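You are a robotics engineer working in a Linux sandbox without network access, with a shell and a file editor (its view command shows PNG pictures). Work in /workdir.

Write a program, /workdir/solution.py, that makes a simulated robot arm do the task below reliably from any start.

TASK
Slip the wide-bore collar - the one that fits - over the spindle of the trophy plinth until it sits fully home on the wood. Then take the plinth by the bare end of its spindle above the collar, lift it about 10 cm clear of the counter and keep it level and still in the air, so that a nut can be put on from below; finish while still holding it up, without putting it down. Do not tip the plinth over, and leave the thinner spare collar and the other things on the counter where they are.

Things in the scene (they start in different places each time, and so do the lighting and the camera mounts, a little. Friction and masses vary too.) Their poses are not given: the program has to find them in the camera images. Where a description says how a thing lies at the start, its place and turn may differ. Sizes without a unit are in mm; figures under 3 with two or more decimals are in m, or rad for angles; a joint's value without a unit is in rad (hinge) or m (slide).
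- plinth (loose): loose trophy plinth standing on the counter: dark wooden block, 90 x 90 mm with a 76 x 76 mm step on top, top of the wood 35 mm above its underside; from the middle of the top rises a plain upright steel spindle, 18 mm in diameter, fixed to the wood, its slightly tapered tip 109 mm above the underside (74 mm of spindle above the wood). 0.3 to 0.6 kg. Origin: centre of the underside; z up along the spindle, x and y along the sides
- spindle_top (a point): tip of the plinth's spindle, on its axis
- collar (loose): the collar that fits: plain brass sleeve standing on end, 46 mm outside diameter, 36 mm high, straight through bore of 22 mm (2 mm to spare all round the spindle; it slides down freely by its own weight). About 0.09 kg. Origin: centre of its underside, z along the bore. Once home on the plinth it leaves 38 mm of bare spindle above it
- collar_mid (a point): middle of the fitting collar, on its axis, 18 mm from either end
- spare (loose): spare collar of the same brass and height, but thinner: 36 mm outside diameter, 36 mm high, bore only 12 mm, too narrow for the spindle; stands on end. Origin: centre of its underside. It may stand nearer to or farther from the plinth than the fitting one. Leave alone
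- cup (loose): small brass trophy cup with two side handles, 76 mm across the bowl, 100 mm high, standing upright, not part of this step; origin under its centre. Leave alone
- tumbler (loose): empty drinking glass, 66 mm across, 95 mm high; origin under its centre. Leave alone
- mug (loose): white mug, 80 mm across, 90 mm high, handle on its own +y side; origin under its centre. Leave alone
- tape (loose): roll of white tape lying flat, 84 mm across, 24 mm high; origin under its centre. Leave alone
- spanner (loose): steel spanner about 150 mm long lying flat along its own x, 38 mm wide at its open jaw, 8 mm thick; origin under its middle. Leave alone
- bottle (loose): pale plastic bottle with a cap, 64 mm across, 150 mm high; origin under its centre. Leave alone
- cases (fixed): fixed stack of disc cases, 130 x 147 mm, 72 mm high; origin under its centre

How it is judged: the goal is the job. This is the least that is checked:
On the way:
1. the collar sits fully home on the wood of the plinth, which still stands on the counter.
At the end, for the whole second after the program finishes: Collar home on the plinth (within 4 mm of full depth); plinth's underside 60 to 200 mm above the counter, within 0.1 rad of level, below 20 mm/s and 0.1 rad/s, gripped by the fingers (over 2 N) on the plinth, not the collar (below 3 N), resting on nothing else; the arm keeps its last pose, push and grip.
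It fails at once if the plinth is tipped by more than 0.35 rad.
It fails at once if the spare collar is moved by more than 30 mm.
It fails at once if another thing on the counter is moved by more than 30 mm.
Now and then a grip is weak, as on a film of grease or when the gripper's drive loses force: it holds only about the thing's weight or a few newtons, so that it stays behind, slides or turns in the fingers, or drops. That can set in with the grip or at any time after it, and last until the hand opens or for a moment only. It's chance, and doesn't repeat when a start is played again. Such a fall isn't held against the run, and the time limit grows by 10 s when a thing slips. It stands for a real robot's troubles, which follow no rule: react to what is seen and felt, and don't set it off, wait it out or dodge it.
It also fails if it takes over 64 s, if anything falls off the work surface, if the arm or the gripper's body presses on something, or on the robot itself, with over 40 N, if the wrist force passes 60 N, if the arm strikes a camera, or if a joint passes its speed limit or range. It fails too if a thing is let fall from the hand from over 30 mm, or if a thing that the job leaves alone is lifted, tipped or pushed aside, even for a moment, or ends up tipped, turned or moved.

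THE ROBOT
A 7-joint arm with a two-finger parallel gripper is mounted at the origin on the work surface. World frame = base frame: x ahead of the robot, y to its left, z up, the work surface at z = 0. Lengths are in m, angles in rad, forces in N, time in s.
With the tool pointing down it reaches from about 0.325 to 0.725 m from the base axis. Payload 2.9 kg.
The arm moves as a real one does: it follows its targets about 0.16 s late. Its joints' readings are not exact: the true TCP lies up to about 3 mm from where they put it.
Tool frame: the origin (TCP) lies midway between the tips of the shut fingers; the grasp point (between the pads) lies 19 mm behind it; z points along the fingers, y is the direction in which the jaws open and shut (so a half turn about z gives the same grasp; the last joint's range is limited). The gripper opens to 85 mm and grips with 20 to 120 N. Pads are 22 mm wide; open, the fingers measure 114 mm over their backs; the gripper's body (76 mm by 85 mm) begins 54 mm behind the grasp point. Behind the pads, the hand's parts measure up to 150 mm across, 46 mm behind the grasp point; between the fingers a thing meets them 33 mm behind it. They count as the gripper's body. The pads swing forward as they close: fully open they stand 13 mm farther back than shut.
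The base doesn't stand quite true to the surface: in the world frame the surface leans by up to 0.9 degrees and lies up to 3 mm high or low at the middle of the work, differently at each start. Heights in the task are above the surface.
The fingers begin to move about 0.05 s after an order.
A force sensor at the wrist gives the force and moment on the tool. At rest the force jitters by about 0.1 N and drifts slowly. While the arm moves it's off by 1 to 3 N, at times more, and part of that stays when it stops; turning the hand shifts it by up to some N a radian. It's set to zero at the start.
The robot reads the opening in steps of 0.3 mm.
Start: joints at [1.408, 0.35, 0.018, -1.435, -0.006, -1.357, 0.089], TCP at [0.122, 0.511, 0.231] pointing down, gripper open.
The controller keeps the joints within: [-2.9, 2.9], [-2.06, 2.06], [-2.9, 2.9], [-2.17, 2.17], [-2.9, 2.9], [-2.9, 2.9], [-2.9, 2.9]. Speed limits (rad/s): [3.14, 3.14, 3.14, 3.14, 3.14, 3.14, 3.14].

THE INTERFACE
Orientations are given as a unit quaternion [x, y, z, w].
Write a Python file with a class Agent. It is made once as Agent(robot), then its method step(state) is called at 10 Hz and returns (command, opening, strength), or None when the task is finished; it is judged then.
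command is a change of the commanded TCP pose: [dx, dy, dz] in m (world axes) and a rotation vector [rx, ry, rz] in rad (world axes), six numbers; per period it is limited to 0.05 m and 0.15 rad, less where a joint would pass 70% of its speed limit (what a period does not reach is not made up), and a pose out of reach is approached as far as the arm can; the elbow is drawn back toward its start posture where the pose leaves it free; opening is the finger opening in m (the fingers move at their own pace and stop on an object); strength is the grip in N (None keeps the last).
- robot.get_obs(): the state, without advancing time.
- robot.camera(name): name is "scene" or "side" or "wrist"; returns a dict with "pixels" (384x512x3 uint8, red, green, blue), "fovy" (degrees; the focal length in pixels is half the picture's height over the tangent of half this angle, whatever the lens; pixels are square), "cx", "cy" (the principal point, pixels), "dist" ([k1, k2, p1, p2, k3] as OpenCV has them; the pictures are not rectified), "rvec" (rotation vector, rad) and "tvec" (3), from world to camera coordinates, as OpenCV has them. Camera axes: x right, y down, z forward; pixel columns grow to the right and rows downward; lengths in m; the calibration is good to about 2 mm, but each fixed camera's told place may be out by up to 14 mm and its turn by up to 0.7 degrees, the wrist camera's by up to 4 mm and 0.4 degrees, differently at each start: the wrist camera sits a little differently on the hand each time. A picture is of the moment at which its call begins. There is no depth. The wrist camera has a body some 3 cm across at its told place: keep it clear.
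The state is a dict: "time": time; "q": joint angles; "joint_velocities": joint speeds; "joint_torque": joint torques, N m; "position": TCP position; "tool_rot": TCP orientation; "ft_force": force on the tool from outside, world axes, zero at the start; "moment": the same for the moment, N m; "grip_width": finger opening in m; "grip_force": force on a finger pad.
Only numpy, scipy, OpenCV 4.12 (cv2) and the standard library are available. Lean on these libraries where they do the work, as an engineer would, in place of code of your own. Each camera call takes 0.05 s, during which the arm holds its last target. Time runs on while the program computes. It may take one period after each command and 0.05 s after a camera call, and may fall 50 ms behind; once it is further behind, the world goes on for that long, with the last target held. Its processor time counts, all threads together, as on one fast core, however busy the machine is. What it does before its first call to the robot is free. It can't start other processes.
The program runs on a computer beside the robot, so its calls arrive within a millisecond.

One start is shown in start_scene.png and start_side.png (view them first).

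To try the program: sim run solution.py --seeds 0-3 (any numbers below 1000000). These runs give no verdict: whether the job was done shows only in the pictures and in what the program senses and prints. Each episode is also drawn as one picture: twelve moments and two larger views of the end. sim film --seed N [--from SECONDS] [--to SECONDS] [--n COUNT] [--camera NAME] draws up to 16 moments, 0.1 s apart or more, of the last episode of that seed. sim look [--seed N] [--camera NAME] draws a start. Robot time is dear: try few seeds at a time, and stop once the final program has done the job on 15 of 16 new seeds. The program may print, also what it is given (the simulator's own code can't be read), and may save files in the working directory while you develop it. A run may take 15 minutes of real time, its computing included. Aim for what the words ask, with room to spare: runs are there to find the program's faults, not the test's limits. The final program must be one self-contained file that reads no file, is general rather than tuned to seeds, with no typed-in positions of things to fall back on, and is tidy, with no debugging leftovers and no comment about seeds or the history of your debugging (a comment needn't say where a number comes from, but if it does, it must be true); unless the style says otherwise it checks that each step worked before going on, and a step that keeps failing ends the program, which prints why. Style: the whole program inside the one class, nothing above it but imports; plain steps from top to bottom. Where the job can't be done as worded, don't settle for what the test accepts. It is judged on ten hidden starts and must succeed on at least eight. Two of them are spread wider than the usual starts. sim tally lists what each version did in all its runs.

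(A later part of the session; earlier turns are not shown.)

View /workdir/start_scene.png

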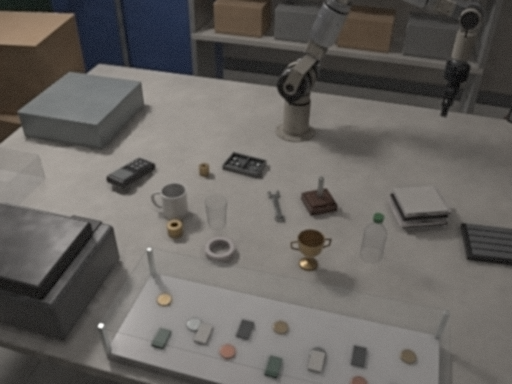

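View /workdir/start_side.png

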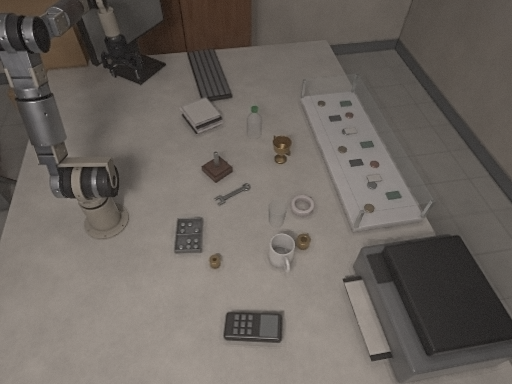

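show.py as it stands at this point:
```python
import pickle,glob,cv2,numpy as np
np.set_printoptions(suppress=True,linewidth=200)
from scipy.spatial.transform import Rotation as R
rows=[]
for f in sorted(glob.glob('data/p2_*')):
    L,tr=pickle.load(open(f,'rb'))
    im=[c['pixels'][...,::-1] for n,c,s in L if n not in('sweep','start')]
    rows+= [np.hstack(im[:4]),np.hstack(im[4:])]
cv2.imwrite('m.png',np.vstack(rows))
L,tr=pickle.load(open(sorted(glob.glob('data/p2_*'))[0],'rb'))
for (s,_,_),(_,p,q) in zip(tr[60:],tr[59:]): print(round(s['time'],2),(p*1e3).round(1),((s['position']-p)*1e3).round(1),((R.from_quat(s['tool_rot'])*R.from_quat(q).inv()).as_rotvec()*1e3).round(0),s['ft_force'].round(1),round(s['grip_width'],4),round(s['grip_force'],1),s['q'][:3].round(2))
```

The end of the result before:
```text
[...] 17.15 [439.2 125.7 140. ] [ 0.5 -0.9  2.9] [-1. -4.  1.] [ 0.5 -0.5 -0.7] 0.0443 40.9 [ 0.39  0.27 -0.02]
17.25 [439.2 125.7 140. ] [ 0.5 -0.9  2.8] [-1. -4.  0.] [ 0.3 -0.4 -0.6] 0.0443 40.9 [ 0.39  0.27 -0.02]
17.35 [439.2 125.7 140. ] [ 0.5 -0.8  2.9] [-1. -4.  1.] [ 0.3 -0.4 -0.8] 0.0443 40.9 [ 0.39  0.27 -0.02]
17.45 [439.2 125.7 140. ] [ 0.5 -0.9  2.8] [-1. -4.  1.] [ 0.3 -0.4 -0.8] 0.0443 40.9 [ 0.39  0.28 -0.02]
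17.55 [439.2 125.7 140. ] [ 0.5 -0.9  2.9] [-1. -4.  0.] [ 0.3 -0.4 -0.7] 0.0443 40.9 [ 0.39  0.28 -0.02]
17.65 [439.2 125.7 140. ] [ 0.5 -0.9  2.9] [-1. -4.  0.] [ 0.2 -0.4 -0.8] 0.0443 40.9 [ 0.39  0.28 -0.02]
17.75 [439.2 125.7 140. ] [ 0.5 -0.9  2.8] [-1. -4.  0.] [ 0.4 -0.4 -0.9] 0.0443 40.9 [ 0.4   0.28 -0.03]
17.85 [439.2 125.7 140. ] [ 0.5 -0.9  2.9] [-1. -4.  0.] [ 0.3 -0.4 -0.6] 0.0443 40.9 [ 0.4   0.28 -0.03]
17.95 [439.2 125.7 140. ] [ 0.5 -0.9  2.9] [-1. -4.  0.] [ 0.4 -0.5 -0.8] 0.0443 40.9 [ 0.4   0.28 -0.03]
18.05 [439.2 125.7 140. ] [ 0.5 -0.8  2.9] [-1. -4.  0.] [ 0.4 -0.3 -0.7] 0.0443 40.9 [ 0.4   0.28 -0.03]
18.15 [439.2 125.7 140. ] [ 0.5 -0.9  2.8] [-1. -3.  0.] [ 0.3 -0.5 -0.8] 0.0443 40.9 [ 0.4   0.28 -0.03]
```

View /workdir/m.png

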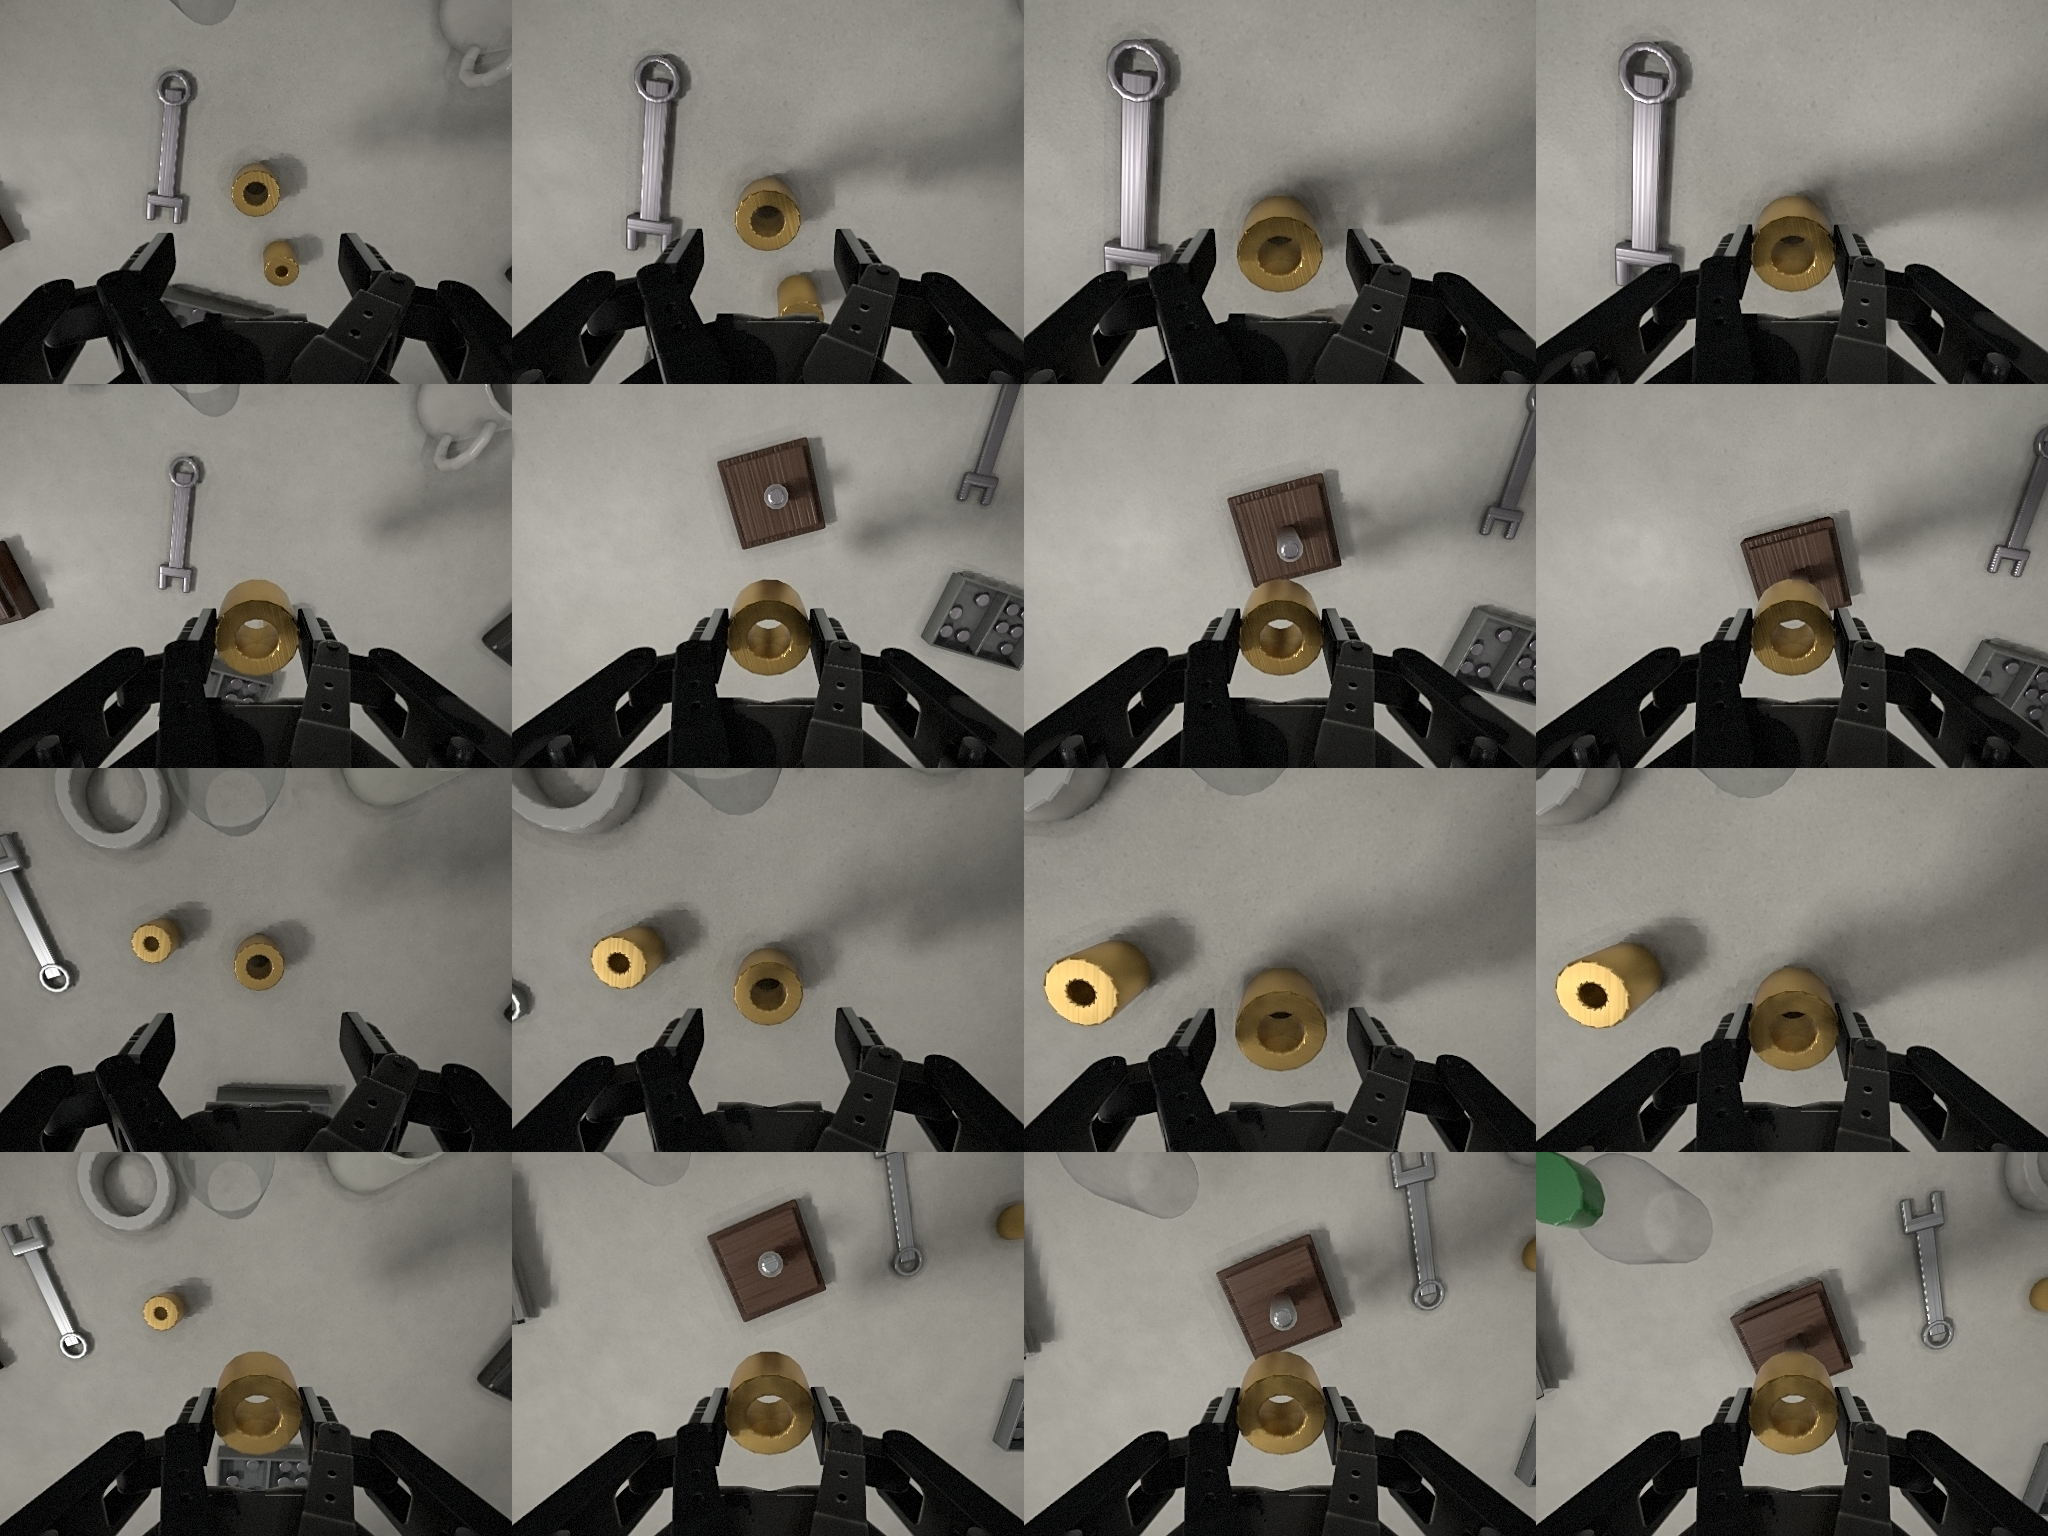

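```bash
cd /workdir; cat > show.py <<'E'
import pickle,glob,cv2,numpy as np
rows=[]
for f in sorted(glob.glob('data/p2_*')):
    L,tr=pickle.load(open(f,'rb'))
    im=[c['pixels'][...,::-1] for n,c,s in L if n not in('sweep',)]
    z=lambda a:cv2.resize(a,(480,480),interpolation=cv2.INTER_CUBIC)
    rows+= [np.hstack([z(im[0][220:300,120:200]),z(im[6][80:140,230:290]),z(im[7][130:190,232:292]),z(im[7][185:305,197:317])])]
cv2.imwrite('m.png',np.vstack(rows))
E
python3 show.py
```

View /workdir/m.png

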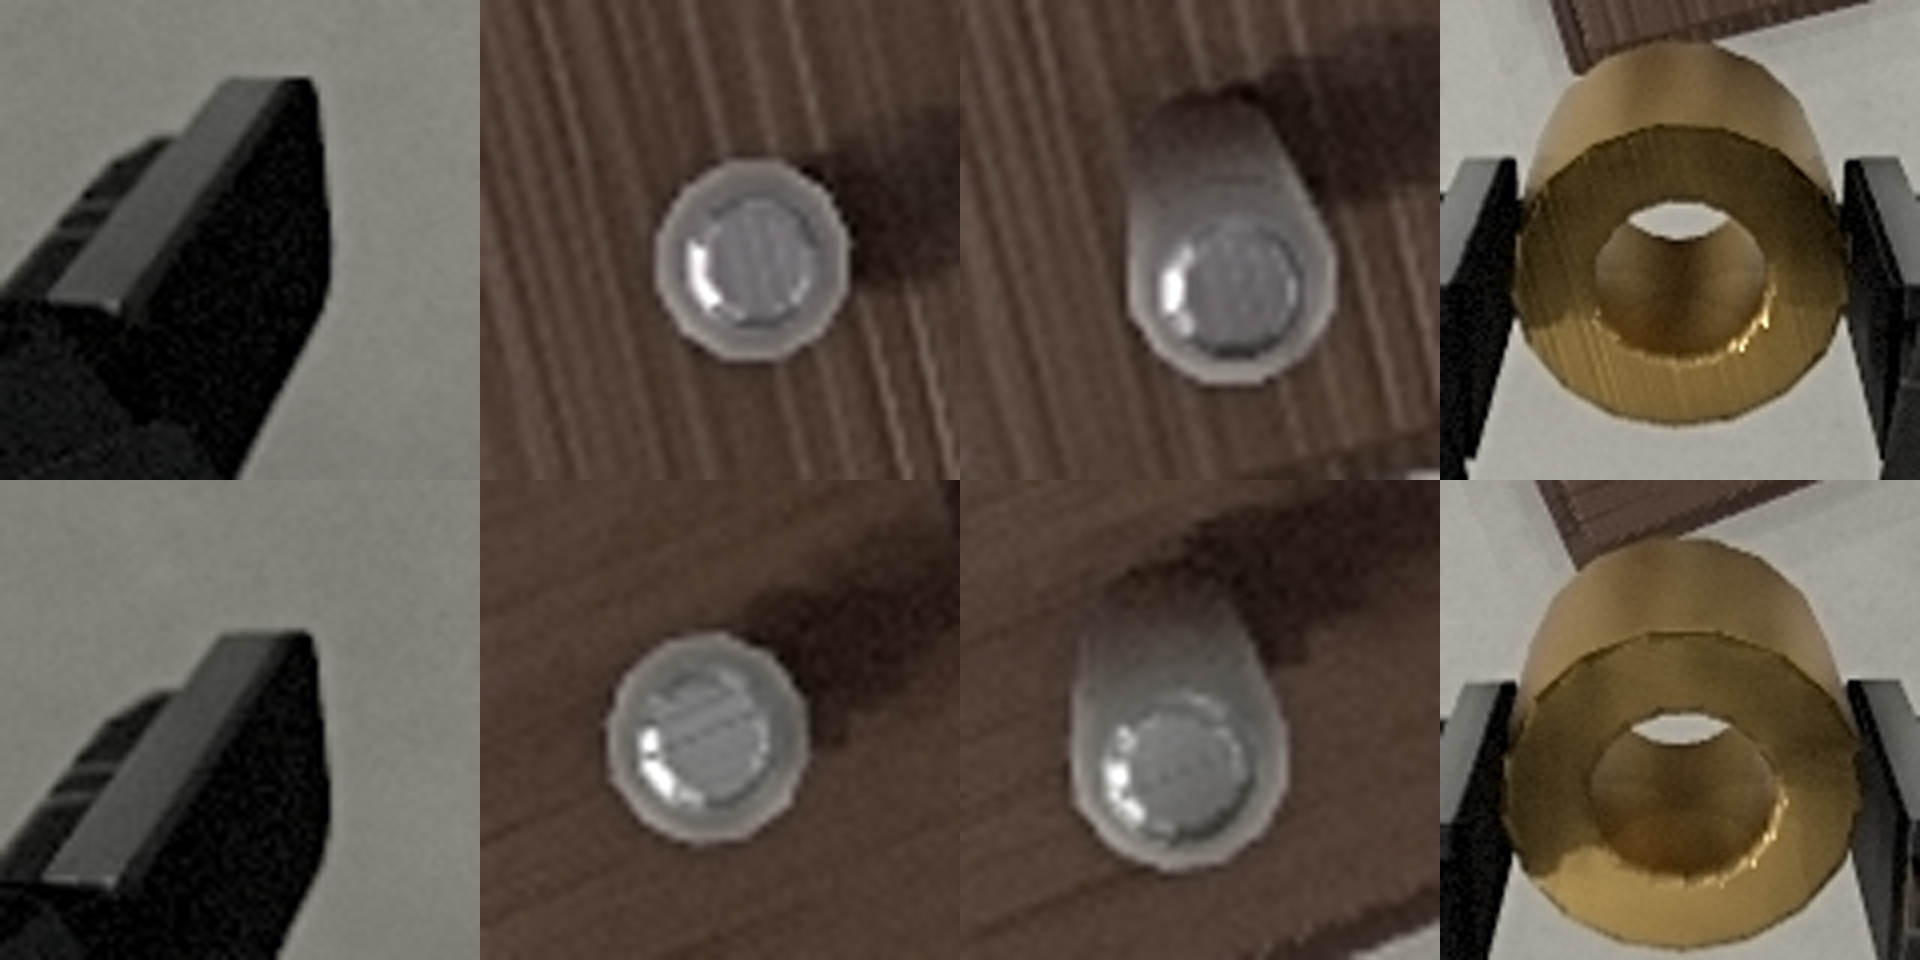

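```bash
cd /workdir; cat > solution.py <<'E'
from types import SimpleNamespace

import cv2
import numpy as np
from scipy import ndimage, optimize
from scipy.spatial.transform import Rotation


class Agent:
    """Slips the wide collar over the plinth's spindle, then holds the plinth up by the spindle.

    The steps are generators that yield one command per control period. A hand pose is
    [x, y, z, yaw, pitch]: the TCP, the heading of the camera's side, and the lean of the fingers
    toward that side. Everything is found with the wrist camera.
    """

    COLLAR_R, BORE_R, COLLAR_H, SPARE_R = 0.023, 0.011, 0.036, 0.018
    WOOD_H, TIP_H, SHOULDER_H, SPINDLE_R = 0.035, 0.109, 0.103, 0.009
    UP = np.array([0.0, 0.0, 1.0])
    CAMERA_AHEAD = 0.073
    REACH = (0.335, 0.72)
    # Round things to keep away from: radius at the foot, radius and height at the rim,
    # and the radius and height to avoid (handles and cap included).
    ROUND_THINGS = {
        "cup": (0.025, 0.038, 0.100, 0.055, 0.100),
        "tape": (0.042, 0.042, 0.024, 0.042, 0.024),
        "mug": (0.040, 0.040, 0.090, 0.050, 0.090),
        "bottle": (0.032, 0.032, 0.100, 0.032, 0.150),
        "tumbler": (0.027, 0.033, 0.095, 0.033, 0.095),
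    }
    # The map of the counter: corner, cell size, and cells along x and y.
    MAP_CORNER, CELL, MAP_SIZE = np.array([0.2, -0.62]), 0.002, (350, 620)

    def __init__(self, robot):
        cv2.setNumThreads(1)
        self.robot = robot
        self.camera_shift = np.zeros(3)

    # ------------------------------------------------------------------ pictures

    def look(self):
        return self.develop(self.robot.camera("wrist"), self.robot.get_obs())

    def develop(self, shot, state):
        """An undistorted picture, balanced so that the counter is 1, with its colour maps."""
        focal = shot["pixels"].shape[0] / 2 / np.tan(np.radians(shot["fovy"]) / 2)
        lens = np.array([[focal, 0, shot["cx"]], [0, focal, shot["cy"]], [0, 0, 1]])
        image = cv2.undistort(shot["pixels"], lens, np.array(shot["dist"])).astype(np.float32)
        image /= np.median(image[:230:4, ::4].reshape(-1, 3), axis=0)
        red, green, blue = cv2.split(cv2.GaussianBlur(image, (0, 0), 0.7))
        total = red + green + blue
        turn = Rotation.from_rotvec(shot["rvec"]).as_matrix()
        hand = Rotation.from_quat(state["tool_rot"])
        return SimpleNamespace(
            grey=total / 3, blue=blue, yellow=(green - blue) / (total + 0.15),
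            ruddy=(red - green) / (total + 0.15), matrix=lens @ turn, hand=hand,
            eye=-turn.T @ shot["tvec"] + hand.apply(self.camera_shift),
            tcp=np.array(state["position"]))

    @staticmethod
    def project(view, points):
        rays = (points - view.eye) @ view.matrix.T
        return rays[:, :2] / rays[:, 2:]

    def on_map(self, view, image, height):
        """The picture as it falls on the level plane at the given height."""
        origin = np.r_[self.MAP_CORNER, height] - view.eye
        to_picture = view.matrix @ np.c_[np.eye(3)[:, :2] * self.CELL, origin]
        return cv2.warpPerspective(np.float32(image), to_picture, self.MAP_SIZE,
                                   flags=cv2.WARP_INVERSE_MAP | cv2.INTER_LINEAR)

    @staticmethod
    def brass(view):
        return (view.yellow > 0.06) & (view.ruddy > 0) & (view.yellow > 0.8 * view.ruddy)

    @staticmethod
    def wood(view):
        return (view.ruddy > 0.025) & (view.yellow < 0.8 * view.ruddy) & (view.grey < 0.9)

    def blobs(self, view, mask, height):
        """Patches of a mask that lie wholly in view, measured on the plane at the given height."""
        mask = cv2.morphologyEx(np.uint8(mask), cv2.MORPH_OPEN, np.ones((3, 3)))
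        to_world = np.linalg.inv(view.matrix)
        found = []
        for contour in cv2.findContours(mask, cv2.RETR_EXTERNAL, cv2.CHAIN_APPROX_NONE)[0]:
            pixels = contour[:, 0]
            if len(pixels) < 40 or not self.unhidden[pixels[:, 1], pixels[:, 0]].all():
                continue
            rays = np.c_[pixels, np.ones(len(pixels))] @ to_world.T
            points = view.eye[:2] + rays[:, :2] / rays[:, 2:] * (height - view.eye[2])
            hull = cv2.convexHull(np.float32(points))
            centre, sides, _ = cv2.minAreaRect(hull)
            found.append(SimpleNamespace(xy=np.array(centre), width=min(sides), length=max(sides),
                                         slant=np.linalg.norm(centre - view.eye[:2]), view=view))
        return found

    # ------------------------------------------------------------------ fitting outlines

    def fit(self, views, channel, outline, guess, slack, spans=(8, 4, 2.5)):
        """Moves a model until its outline lies where the channel falls off most steeply.

        outline(values, view) gives points, their outward normals and which of them show; slack is
        how far each value may be from its guess. Returns the values and the share of the outline
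        that was found.
        """
        values = guess = np.array(guess, float)
        for span in spans:
            steps = np.arange(-span, span + 0.01, 0.25)
            matches = []
            for view in views:
                points, normals, shown = outline(values, view)
                pixels = self.project(view, points[shown])
                across = self.project(view, (points + 1e-4 * normals)[shown]) - pixels
                across /= np.linalg.norm(across, axis=1, keepdims=True)
                lines = pixels[:, None] + steps[:, None] * across[:, None]
                profiles = ndimage.map_coordinates(getattr(view, channel), lines.T[::-1], order=1,
                                                   mode="nearest").T
                fall = -ndimage.gaussian_filter1d(profiles, 2, order=1, mode="nearest") / 0.25
                edges = pixels + steps[fall.argmax(axis=1), None] * across
                matches.append((view, shown, edges, across, fall.max(axis=1) > 0.012))

            def misfit(trial):
                gaps = [np.sum((self.project(view, outline(trial, view)[0][shown]) - edges) * across,
                               axis=1)[clear] for view, shown, edges, across, clear in matches]
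                return np.concatenate(gaps + [(trial - guess) / slack])

            result = optimize.least_squares(misfit, values, x_scale=slack, loss="cauchy",
                                            f_scale=span / 4, max_nfev=8)
            values = result.x
        on_edge = np.sum(np.abs(result.fun[:-len(values)]) < 1.2)
        return values, on_edge / max(1, sum(len(match[2]) for match in matches))

    def cylinder_outline(self, centre, axis, radius, height, eye):
        """The two rims of a cylinder, each shown where it borders on the background."""
        first = np.cross(axis, [0.48, 0.6, 0.64])
        first /= np.linalg.norm(first)
        angles = np.linspace(0, 2 * np.pi, 64, endpoint=False)[:, None]
        normals = np.cos(angles) * first + np.sin(angles) * np.cross(axis, first)
        wall_seen = normals @ (eye - centre) > radius
        points, shown = [], []
        for end in (axis, -axis):
            points.append(centre + end * height / 2 + radius * normals)
            shown.append(wall_seen != (end @ (eye - centre) > height / 2))
        return np.vstack(points), np.vstack([normals, normals]), np.concatenate(shown)

    def fit_collar(self, views, guess, axis, slack=0.02):
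        """The middle of the wide collar, given its axis."""
        def outline(centre, view):
            return self.cylinder_outline(centre, axis, self.COLLAR_R, self.COLLAR_H, view.eye)
        return self.fit(views, "yellow", outline, guess, np.full(3, slack))

    def fit_spindle(self, views, guess):
        """The middle of the spindle's shoulder, where its taper begins."""
        def outline(centre, view):
            points, normals, shown = self.cylinder_outline(centre, self.UP, self.SPINDLE_R, 0, view.eye)
            return points, normals, shown & (np.arange(len(shown)) < len(shown) // 2)
        return self.fit(views, "blue", outline, guess, np.array([0.02, 0.02, 0.004]))

    def calibrate_camera(self, views):
        """Finds from the tips of the open pads how the camera really sits on the hand."""
        view = views[0]
        backdrop = np.percentile([v.grey for v in views], 75, axis=0)
        hand = cv2.morphologyEx(np.uint8(backdrop < 0.6), cv2.MORPH_CLOSE, np.ones((5, 5)))
        count, labels = cv2.connectedComponents(hand)
        hand = np.isin(labels, labels[-5][hand[-5] > 0])
        self.unhidden = ndimage.binary_erosion(~hand, iterations=5)
        half = self.state["grip_width"] / 2
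        points, normals = [], []
        for side in (-1, 1):
            for along in np.linspace(0, 1, 8):
                points += [[0.011, side * (half + 0.001 + 0.005 * along), -0.013],
                           [0.008 - 0.016 * along, side * half, -0.013]]
                normals += [[1, 0, 0], [0, -side, 0]]
        still = SimpleNamespace(eye=view.eye, matrix=view.matrix, dark=-np.clip(backdrop, 0.4, 1))

        def outline(shift, _):
            return (view.tcp + view.hand.apply(points - shift), view.hand.apply(normals),
                    np.ones(len(points), bool))
        shift, found = self.fit([still], "dark", outline, np.zeros(3), np.full(3, 0.02), (14, 10, 5, 2.5))
        return shift, found

    def find_round_things(self, views):
        """Places each round thing where its outline best matches the edges in all the views."""
        maps = []
        for view in views:
            layers = []
            for channel, faint in ((view.yellow, 0.012), (view.grey, 0.006)):
                flat = self.on_map(view, channel, 0)
                slope = cv2.Sobel(flat, -1, 1, 0) / 8 + 1j * cv2.Sobel(flat, -1, 0, 1) / 8
                edges = slope ** 2 / (np.abs(slope) ** 2 + faint ** 2)
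                layers.append(np.complex64(ndimage.gaussian_filter(edges, 0.8)))
            seen = self.on_map(view, self.unhidden, 0) > 0.99
            bold = ndimage.maximum_filter(self.brass(view) | self.wood(view) | (view.grey < 0.3), 7)
            layers[1][self.on_map(view, bold, 0) > 0.5] = 0
            maps.append([layers[0] * seen, layers[1] * seen, seen])

        corner = complex(*self.MAP_CORNER)
        xs, ys = np.meshgrid(np.arange(0.3, 0.84, 0.008), np.arange(-0.55, 0.55, 0.008))
        grid = (xs + 1j * ys).ravel()
        nearby = (np.arange(-4, 5, 2)[:, None] + 1j * np.arange(-4, 5, 2)).ravel() * 0.001

        def outline(places, view, foot, rim, height):
            """Map cells and normals, as complex numbers, of the rim, the foot and the two sides."""
            eye, places = complex(*view.eye[:2]), places[:, None]
            zoom = view.eye[2] / (view.eye[2] - height)
            top = eye + (places - eye) * zoom
            lean = np.exp(1j * np.angle(top - places))
            split = np.arccos(np.clip((foot - rim * zoom) / (np.abs(top - places) + 1e-6), -1, 1))
            around = lean * np.exp(2j * np.pi * np.arange(16) / 16)
            below = -lean * np.exp(1j * (np.pi - split) * np.linspace(-0.9, 0.9, 8))
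            sides = lean * np.exp(1j * split * np.repeat([-1, 1], 4))
            part = np.tile([0.2, 0.4, 0.6, 0.8], 2)
            points = np.hstack([top + rim * zoom * around, places + foot * below,
                                (places + foot * sides) * (1 - part) + (top + rim * zoom * sides) * part])
            return (points - corner) / self.CELL, np.hstack([around, below, sides])

        def score(places, layer, shape):
            match, weight = np.zeros(len(places)), np.full(len(places), 30.0)
            for view, layers in zip(views, maps):
                near = np.abs(places - complex(*view.eye[:2])) < 0.33
                cells, normals = outline(places[near], view, *shape)
                index = (np.clip(cells.imag + 0.5, 0, self.MAP_SIZE[1] - 1).astype(int),
                         np.clip(cells.real + 0.5, 0, self.MAP_SIZE[0] - 1).astype(int))
                match[near] += np.real(layers[layer][index] * np.conj(normals ** 2)).sum(axis=1)
                weight[near] += layers[2][index].sum(axis=1)
            return match / weight

        things = {}
        for name, (*shape, radius, height) in self.ROUND_THINGS.items():
            layer = 0 if name == "cup" else 1
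            places = (grid[np.argsort(score(grid, layer, shape))[-40:], None] + nearby).ravel()
            scores = score(places, layer, shape)
            best = places[scores.argmax()]
            things[name] = (np.array([best.real, best.imag]), radius, height, scores.max(), scores[np.abs(places-best)>.02].max())
            grid = grid[np.abs(grid - best) > shape[1] + 0.025]
            for view, layers in zip(views, maps):
                cells = outline(np.array([best]), view, *shape)[0][0]
                covered = np.zeros(layers[2].shape, np.uint8)
                cv2.fillConvexPoly(covered, cv2.convexHull(np.int32(np.c_[cells.real, cells.imag])), 1)
                layers[1][cv2.dilate(covered, np.ones((5, 5))) > 0] = 0
        return things
E
cat > dev3.py <<'E'
import pickle,glob,cv2,numpy as np,time
np.set_printoptions(suppress=True,linewidth=200,precision=4)
from solution import Agent
rows=[]
for f in sorted(glob.glob('data/sw_*'))+sorted(glob.glob('data/p2_*')):
    L,tr=pickle.load(open(f,'rb'))
    a=Agent(None); a.state=L[3][2]
    vs=[a.develop(c,s) for n,c,s in L if n in('wrist','sweep')]
    sh,fo=a.calibrate_camera(vs); print(f,'shift',sh*1e3,fo)
    a.camera_shift=sh
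    vs=[a.develop(c,s) for n,c,s in L if n in('wrist','sweep')]
    t=time.time(); th=a.find_round_things(vs); print(time.time()-t,{k:(round(v[3],2),round(v[4],2)) for k,v in th.items()})
    print(' brass',[(b.xy.round(3).tolist(),round(b.width*1e3),round(b.length*1e3)) for v in vs for b in a.blobs(v,a.brass(v),.03)])
    print(' wood',[(b.xy.round(3).tolist(),round(b.width*1e3),round(b.length*1e3)) for v in vs for b in a.blobs(v,a.wood(v),.025)])
    W=[a.on_map(v,a.unhidden,0) for v in vs]
    o=sum(a.on_map(v,v.grey,0)*w for v,w in zip(vs,W))/(sum(W)+1e-3); o=cv2.cvtColor(np.uint8(np.clip(o*250-80,0,255)),8)
    for k,v in th.items():
        c=tuple(((v[0]-a.MAP_CORNER)/a.CELL).astype(int)); cv2.circle(o,c,int(a.ROUND_THINGS[k][0]/a.CELL),(0,0,255)); cv2.putText(o,k,c,0,.5,(255,0,0))
    rows.append(o)
    if 'p2' in f:
        cs=[a.develop(c,s) for n,c,s in L if n=='collar']
        g=np.r_[cs[2].tcp[:2],.018]
        for v in cs: print('collar',a.fit_collar([v],g,a.UP))
        print('all',a.fit_collar(cs,g,a.UP))
        for v in [a.develop(c,s) for n,c,s in L if n in('held','spindle')]:
            t=time.time();p,q=a.fit_collar([v],v.tcp,-v.hand.apply(a.UP)); print('held',v.hand.inv().apply(p-v.tcp)*1e3,q,time.time()-t)
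        ss=[a.develop(c,s) for n,c,s in L if n=='spindle']
        g=np.r_[ss[2].tcp[:2],.103]
        for u in ([ss[0]],[ss[1]],ss[:2]): print('spindle',a.fit_spindle(u,g))
cv2.imwrite('m.png',np.vstack([np.hstack(rows[:4]),np.hstack(rows[4:8])]))
E
python3 dev3.py
```

View /workdir/m.png

```text
data/sw_1799214427331405288.pkl shift [ 3.5682 -0.5497  1.6408] 1.0
0.4339873790740967 {'cup': (np.float64(0.35), np.float64(0.19)), 'tape': (np.float64(0.62), np.float64(0.4)), 'mug': (np.float64(0.45), np.float64(0.25)), 'bottle': (np.float64(0.41), np.float64(0.28)), 'tumbler': (np.float64(0.4), np.float64(0.26))}
 brass [([0.521, -0.069], 34, 61), ([0.73, 0.147], 91, 146), ([0.503, -0.164], 44, 61), ([0.525, -0.076], 35, 47), ([0.507, -0.173], 45, 49), ([0.528, -0.082], 35, 35), ([0.733, 0.177], 93, 151), ([0.529, -0.085], 33, 46), ([0.509, -0.176], 43, 48)]
 wood [([0.478, 0.179], 90, 94), ([0.482, 0.178], 91, 93), ([0.485, 0.175], 92, 103)]
data/sw_1799214443309476081.pkl shift [1.2469 0.5418 1.9973] 1.0
0.41890382766723633 {'cup': (np.float64(0.37), np.float64(0.14)), 'tape': (np.float64(0.58), np.float64(0.51)), 'mug': (np.float64(0.44), np.float64(0.28)), 'bottle': (np.float64(0.29), np.float64(0.28)), 'tumbler': (np.float64(0.3), np.float64(0.24))}
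 brass [([0.537, -0.004], 34, 54), ([0.686, 0.132], 87, 136), ([0.545, -0.011], 35, 39), ([0.688, 0.16], 87, 113), ([0.548, -0.015], 33, 36), ([0.557, -0.371], 45, 65), ([0.691, 0.176], 113, 128), ([0.547, -0.022], 33, 52), ([0.556, -0.382], 46, 53)]
 wood [([0.5, 0.18], 90, 91), ([0.504, 0.177], 90, 91), ([0.507, 0.172], 93, 100)]
data/sw_1799214444369450556.pkl shift [ 3.8734  3.2246 -1.4415] 1.0
0.30261850357055664 {'cup': (np.float64(0.34), np.float64(0.17)), 'tape': (np.float64(0.62), np.float64(0.39)), 'mug': (np.float64(0.44), np.float64(0.25)), 'bottle': (np.float64(0.39), np.float64(0.3)), 'tumbler': (np.float64(0.42), np.float64(0.25))}
 brass [([0.578, -0.179], 44, 65), ([0.456, -0.062], 35, 36), ([0.581, -0.188], 48, 48), ([0.583, -0.192], 48, 49)]
 wood [([0.603, 0.189], 90, 97), ([0.609, 0.187], 92, 93), ([0.613, 0.183], 91, 103)]
data/sw_1799214444909353733.pkl shift [ 0.6975  0.6385 -2.4857] 1.0
0.3787546157836914 {'cup': (np.float64(0.18), np.float64(0.13)), 'tape': (np.float64(0.61), np.float64(0.46)), 'mug': (np.float64(0.38), np.float64(0.25)), 'bottle': (np.float64(0.29), np.float64(0.28)), 'tumbler': (np.float64(0.42), np.float64(0.23))}
 brass [([0.479, -0.014], 34, 53), ([0.482, -0.02], 34, 37), ([0.484, -0.021], 34, 34), ([0.62, -0.334], 43, 63), ([0.484, -0.025], 35, 47), ([0.623, -0.339], 43, 57)]
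 wood [([0.649, 0.094], 92, 100), ([0.654, 0.091], 90, 96), ([0.657, 0.087], 93, 97)]
data/sw_1799214446574128857.pkl shift [2.4851 2.0986 1.056 ] 1.0
0.3908228874206543 {'cup': (np.float64(0.39), np.float64(0.15)), 'tape': (np.float64(0.59), np.float64(0.44)), 'mug': (np.float64(0.39), np.float64(0.28)), 'bottle': (np.float64(0.4), np.float64(0.37)), 'tumbler': (np.float64(0.49), np.float64(0.24))}
 brass [([0.477, -0.23], 44, 68), ([0.481, -0.237], 44, 55), ([0.548, -0.36], 34, 56), ([0.721, 0.13], 106, 131), ([0.483, -0.242], 44, 45), ([0.549, -0.368], 35, 42)]
 wood [([0.538, 0.29], 91, 93), ([0.541, 0.288], 93, 98)]
data/sw_1799214458442785779.pkl shift [ 1.5886 -0.5411  3.3412] 1.0
0.3211228847503662 {'cup': (np.float64(0.29), np.float64(0.16)), 'tape': (np.float64(0.59), np.float64(0.42)), 'mug': (np.float64(0.37), np.float64(0.26)), 'bottle': (np.float64(0.3), np.float64(0.29)), 'tumbler': (np.float64(0.42), np.float64(0.21))}
 brass [([0.477, -0.171], 44, 63), ([0.477, -0.178], 45, 46), ([0.589, -0.353], 34, 55), ([0.48, -0.18], 43, 43), ([0.589, -0.361], 33, 47)]
 wood [([0.432, 0.245], 91, 91)]
data/p2_1799214662261686986.pkl shift [-1.2701 -0.3425 -1.4863] 1.0
0.6519038677215576 {'cup': (np.float64(0.42), np.float64(0.2)), 'tape': (np.float64(0.64), np.float64(0.4)), 'mug': (np.float64(0.42), np.float64(0.28)), 'bottle': (np.float64(0.41), np.float64(0.36)), 'tumbler': (np.float64(0.49), np.float64(0.25))}
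 brass [([0.7, 0.101], 88, 134), ([0.696, 0.101], 88, 105), ([0.696, 0.124], 89, 101), ([0.474, -0.195], 46, 48), ([0.697, 0.138], 105, 114), ([0.395, -0.225], 34, 35), ([0.475, -0.199], 43, 45), ([0.395, -0.23], 37, 37)]
 wood [([0.435, 0.124], 90, 92)]
collar (array([ 0.4603, -0.1984, -0.0209]), np.float64(0.65625))
collar (array([ 0.4702, -0.1993,  0.0057]), np.float64(0.859375))
collar (array([ 0.4692, -0.1995,  0.0061]), np.float64(0.9375))
all (array([ 0.4705, -0.1995,  0.0074]), np.float64(0.7083333333333334))
held [-5.1417 -0.185  11.2923] 0.78125 0.01896500587463379
held [-4.9297 -0.6055 10.0154] 0.8125 0.01900196075439453
held [-5.736  -0.3134 12.3991] 0.859375 0.019809722900390625
held [-5.5217 -0.3507 12.1069] 0.6875 0.02202153205871582
held [-3.0871 -0.3665  8.9377] 0.59375 0.018503189086914062
spindle (array([0.4369, 0.1181, 0.0582]), np.float64(0.703125))
spindle (array([0.4368, 0.119 , 0.0965]), np.float64(0.7837837837837838))
spindle (array([0.4385, 0.119 , 0.1032]), np.float64(0.5196078431372549))
data/p2_1799214662341125426.pkl shift [ 3.5707 -0.5277  1.6245] 1.0
0.6022844314575195 {'cup': (np.float64(0.39), np.float64(0.16)), 'tape': (np.float64(0.66), np.float64(0.44)), 'mug': (np.float64(0.52), np.float64(0.27)), 'bottle': (np.float64(0.51), np.float64(0.28)), 'tumbler': (np.float64(0.46), np.float64(0.29))}
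 brass [([0.722, 0.143], 89, 136), ([0.506, -0.161], 44, 67), ([0.524, -0.073], 35, 50), ([0.723, 0.155], 89, 108), ([0.506, -0.167], 45, 58), ([0.527, -0.078], 35, 40), ([0.724, 0.167], 90, 109), ([0.508, -0.173], 45, 48), ([0.529, -0.081], 34, 35), ([0.725, 0.179], 88, 139), ([0.529, -0.083], 35, 40), ([0.51, -0.175], 45, 45), ([0.53, -0.088], 34, 56), ([0.508, -0.178], 45, 56)]
 wood [([0.48, 0.179], 91, 91)]
collar (array([ 0.4948, -0.176 , -0.014 ]), np.float64(0.671875))
collar (array([ 0.5044, -0.1761,  0.0102]), np.float64(0.90625))
collar (array([ 0.5036, -0.1768,  0.0109]), np.float64(0.9375))
all (array([ 0.5046, -0.1765,  0.0118]), np.float64(0.6927083333333334))
held [ 0.8503 -0.2709  3.4483] 0.796875 0.0216214656829834
held [ 0.9033 -0.367   2.0545] 0.859375 0.01987743377685547
held [ 0.2057 -0.295   4.2616] 0.8125 0.019572973251342773
held [ 0.352  -0.281   4.0666] 0.734375 0.019497156143188477
held [ 2.7079 -0.2053  1.2583] 0.65625 0.021593332290649414
spindle (array([0.4807, 0.1747, 0.1037]), np.float64(1.0))
spindle (array([0.4802, 0.1746, 0.1037]), np.float64(1.0))
spindle (array([0.4807, 0.1747, 0.1053]), np.float64(1.0))
```

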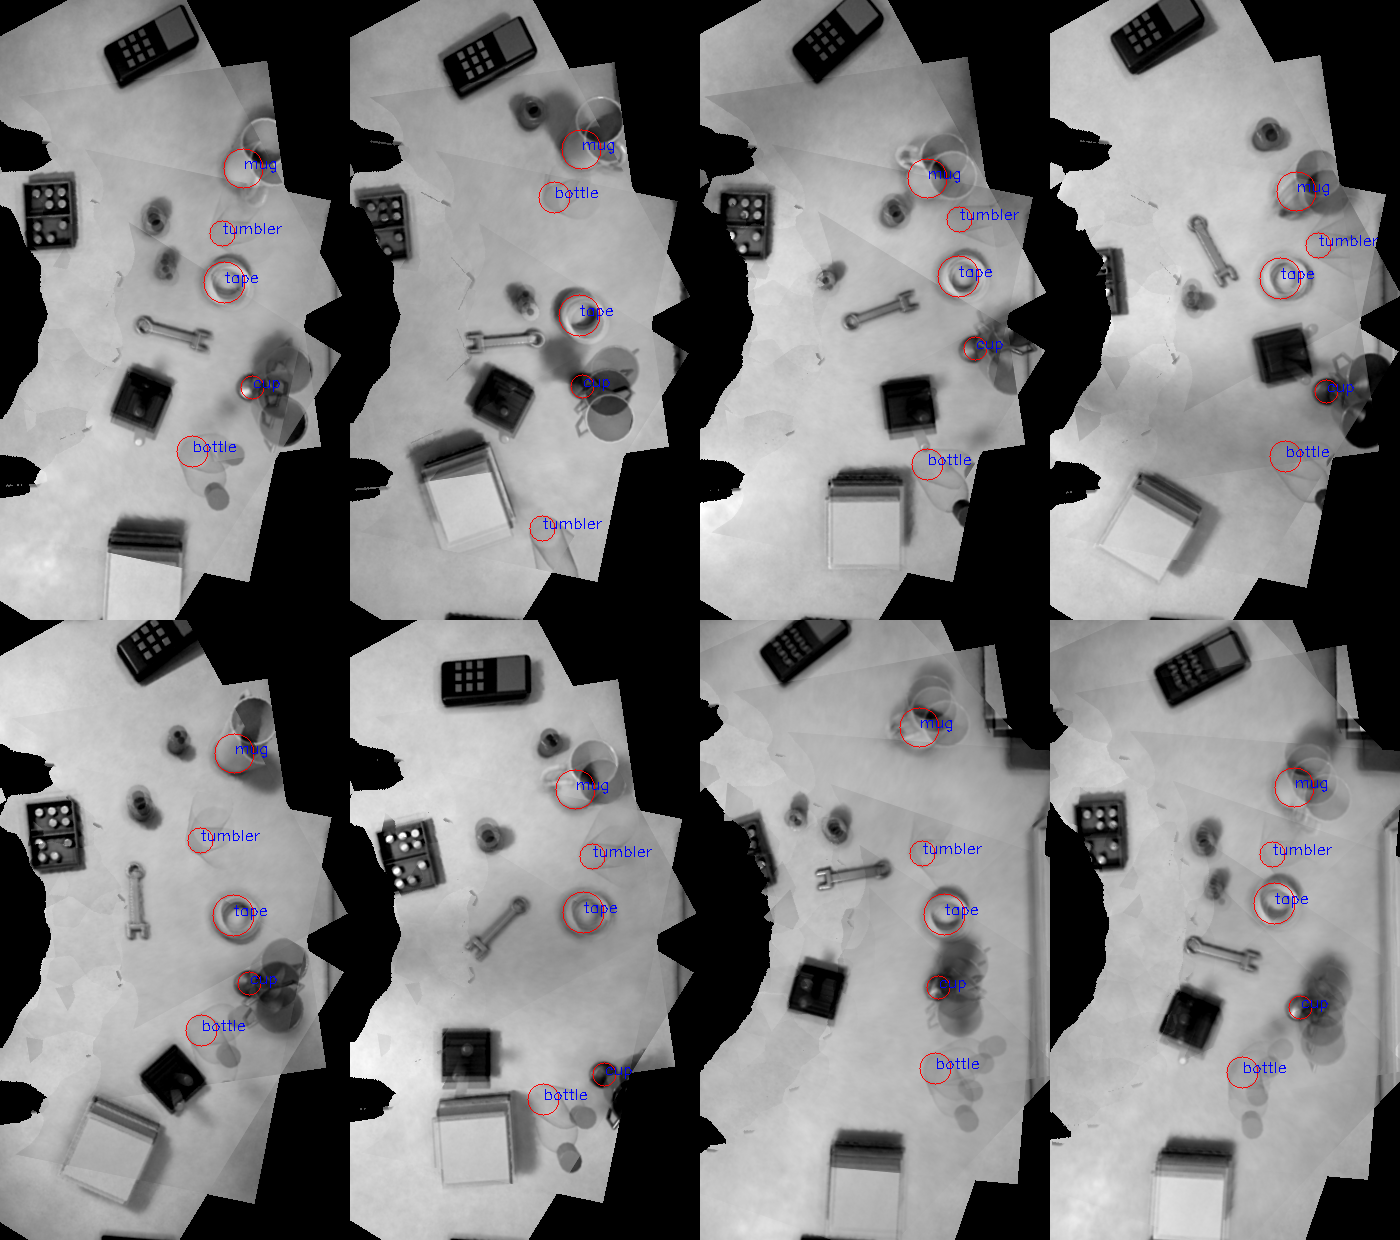

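```bash
cd /workdir; cat > dev4.py <<'E'
import pickle,glob,cv2,numpy as np,time
np.set_printoptions(suppress=True,linewidth=200,precision=4)
from solution import Agent
rows=[]
for f in sorted(glob.glob('data/p2_*')):
    L,tr=pickle.load(open(f,'rb'))
    a=Agent(None); a.state=L[3][2]
    vs=[a.develop(c,s) for n,c,s in L if n in('wrist','sweep')]
    a.camera_shift,fo=a.calibrate_camera(vs)
    cs=[a.develop(c,s) for n,c,s in L if n in('collar','held','spindle')]
    ims=[c['pixels'] for n,c,s in L if n in('collar','held','spindle')]
    for v in cs:
        v.lin=v.yellow*(3*v.grey+.15); v.rb=v.lin+v.ruddy*(3*v.grey+.15); v.nb=-v.blue; v.ng=-v.grey
    g=np.r_[cs[2].tcp[:2],.015]
    for ch in('yellow','lin','rb','nb'):
        def ol(c,view): return a.cylinder_outline(c[:3],a.UP,c[3],.036,view.eye)
        r,q=a.fit(cs[:3],ch,ol,np.r_[g,.023],np.full(4,.02)); print(ch,r*1e3,q, 'tool',cs[2].hand.inv().apply(r[:3]-cs[2].tcp)*1e3)
        for v in cs[:3]+cs[3:]:
            def ol(c,view): return a.cylinder_outline(c[:3],a.UP,.0227,.036,view.eye)
            r,q=a.fit([v],ch,ol,r[:3] if v in cs[:3] else v.tcp,np.full(3,.02)); print('   ',(r if v in cs[:3] else v.hand.inv().apply(r-v.tcp))*1e3,q)
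    v=cs[2]; print(ims[2][255,200:225])
    z=lambda x:cv2.resize(x[170:310,190:330],(420,420),interpolation=cv2.INTER_NEAREST)
    G=lambda x:cv2.cvtColor(np.uint8(np.clip(x,0,1)*255),8)
    rows.append(np.hstack([z(ims[2][...,::-1]),z(G(v.yellow*4)),z(G(v.lin*2)),z(G(cs[7].lin*2))]))
cv2.imwrite('m.png',np.vstack(rows))
E
sed -i 's/v in cs\[:3\] else/any(v is w for w in cs[:3]) else/g' dev4.py; python3 dev4.py
```

View /workdir/m.png

```text
yellow [ 472.9854 -199.4945   13.0825   21.8044] 0.8489583333333334 tool [-1.2811 -0.7671  3.9161]
    [ 461.3161 -198.3946  -17.8269] 0.640625
    [ 458.8395 -198.4893  -14.2741] 0.625
    [ 466.1927 -198.5904    2.0698] 0.4375
    [-4.2708 -0.1655  9.6447] 0.765625
    [-4.1317 -0.5811  8.5059] 0.765625
    [-4.8835 -0.2615 10.77  ] 0.84375
    [-4.5587 -0.3305 10.3316] 0.6875
    [-2.1778 -0.3387  7.2439] 0.578125
lin [ 472.8854 -199.2233   13.3632   21.6809] 0.8802083333333334 tool [-1.3799 -1.038   3.6346]
    [ 460.4366 -198.3126  -19.9541] 0.546875
    [ 470.6018 -199.1306    7.1729] 0.921875
    [ 469.8535 -199.3503    7.6854] 0.96875
    [-4.3346 -0.3014  9.5203] 0.9375
    [-4.1948 -0.222   9.5778] 1.0
    [-4.1369 -0.264   9.4124] 1.0
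    [-4.3788 -0.1887  9.7376] 0.96875
    [-5.1077 -0.2543 10.7243] 0.921875
rb [ 472.8871 -199.1899   13.3714   21.6573] 0.9114583333333334 tool [-1.3782 -1.0714  3.6265]
    [ 462.2635 -198.3302  -15.5348] 0.78125
    [ 470.2849 -199.1136    6.6174] 0.953125
    [ 469.9329 -199.3622    7.7854] 0.96875
    [-4.4376 -0.3101  9.696 ] 0.96875
    [-4.1975 -0.2816  9.5098] 1.0
    [-4.2466 -0.2788  9.6224] 1.0
    [-4.501  -0.1998  9.9122] 0.984375
    [-5.086  -0.2355 10.6998] 0.90625
nb [ 472.9263 -199.4212   12.7472   22.2785] 0.8854166666666666 tool [-1.3415 -0.841   4.2511]
    [ 473.1919 -198.9871   12.2563] 0.875
    [ 471.9119 -199.2627   10.1287] 0.90625
    [ 471.1396 -199.5014    9.7573] 0.921875
    [-3.3782 -0.1526  7.918 ] 0.78125
    [-2.9344 -0.7316  5.4146] 0.734375
    [-3.9912 -0.2446  8.9978] 0.84375
    [-4.1014 -0.2357  9.1362] 0.6875
    [-7.0441 -0.2887 12.9651] 0.765625
[[142 139 130]
 [148 146 137]
 [145 142 133]
 [140 138 129]
 [140 138 129]
 [141 138 129]
 [144 141 132]
 [147 144 135]
 [151 148 139]
 [151 148 138]
 [155 150 140]
 [153 148 135]
 [145 137 120]
 [ 86  74  52]
 [ 76  61  33]
 [101  83  51]
 [ 88  69  34]
 [ 98  78  42]
 [ 95  75  38]
 [ 93  74  37]
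 [100  80  43]
 [ 99  79  42]
 [ 97  77  40]
 [ 97  77  39]
 [ 99  78  41]]
yellow [ 507.1568 -176.4826   17.0646   21.7451] 0.8125 tool [ 3.9049 -0.6601 -2.4085]
    [ 505.7574 -175.4045   11.6997] 0.828125
    [ 505.151  -176.0774   12.12  ] 0.90625
    [ 504.4593 -176.7415   12.3658] 0.9375
    [ 1.5698 -0.2166  2.1527] 0.8125
    [ 1.6524 -0.3214  0.6642] 0.84375
    [ 0.9955 -0.2242  2.8867] 0.859375
    [ 1.197  -0.2556  2.6316] 0.75
    [ 3.4724 -0.2261 -0.092 ] 0.65625
lin [ 506.9221 -176.3044   16.8613   21.7844] 0.8229166666666666 tool [ 3.6707 -0.8401 -2.2063]
    [ 495.0132 -175.4071  -12.573 ] 0.71875
    [ 505.051  -176.0614   12.0579] 0.953125
    [ 504.3646 -176.6851   12.434 ] 0.96875
    [ 1.3769 -0.2151  2.1977] 1.0
    [ 1.3354 -0.1851  2.4082] 1.0
    [ 1.3966 -0.1997  2.2819] 0.96875
    [ 1.1977 -0.1272  2.5069] 1.0
    [ 0.4453 -0.1592  3.455 ] 1.0
rb [ 506.9373 -176.3124   16.7959   21.85  ] 0.8802083333333334 tool [ 3.6859 -0.8326 -2.1408]
    [ 505.3195 -175.2028   10.7168] 0.890625
    [ 505.0414 -176.0812   12.0305] 0.96875
    [ 504.4806 -176.6816   12.5813] 1.0
    [ 1.3331 -0.234   2.2738] 1.0
    [ 1.418  -0.2185  2.2179] 1.0
    [ 1.4444 -0.1848  2.2062] 1.0
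    [ 1.1556 -0.1236  2.5352] 0.984375
    [ 0.5358 -0.1531  3.3284] 1.0
nb [ 507.2956 -176.4365   17.1052   22.1609] 0.8489583333333334 tool [ 4.0438 -0.7058 -2.4495]
    [ 507.6178 -175.217    17.0091] 0.921875
    [ 506.3319 -176.0651   14.8137] 0.953125
    [ 505.5208 -176.7432   14.128 ] 0.921875
    [ 2.349  -0.135   0.7563] 0.765625
    [ 2.8328 -0.3358 -2.3273] 0.671875
    [ 1.6391 -0.1199  1.648 ] 0.84375
    [ 2.0582 -0.2321  1.0813] 0.703125
    [-1.2955 -0.1111  5.1696] 0.75
[[139 136 127]
 [142 140 131]
 [141 138 129]
 [137 134 125]
 [137 134 125]
 [137 134 125]
 [134 131 122]
 [134 130 121]
 [135 131 121]
 [144 140 128]
 [150 143 128]
 [115 106  87]
 [107  95  71]
 [102  88  60]
 [ 85  69  38]
 [ 82  65  33]
 [ 82  65  33]
 [ 80  63  32]
 [ 79  62  31]
 [ 78  62  30]
 [ 80  63  32]
 [ 83  66  34]
 [ 84  67  35]
 [ 86  69  37]
 [ 84  67  35]]
```

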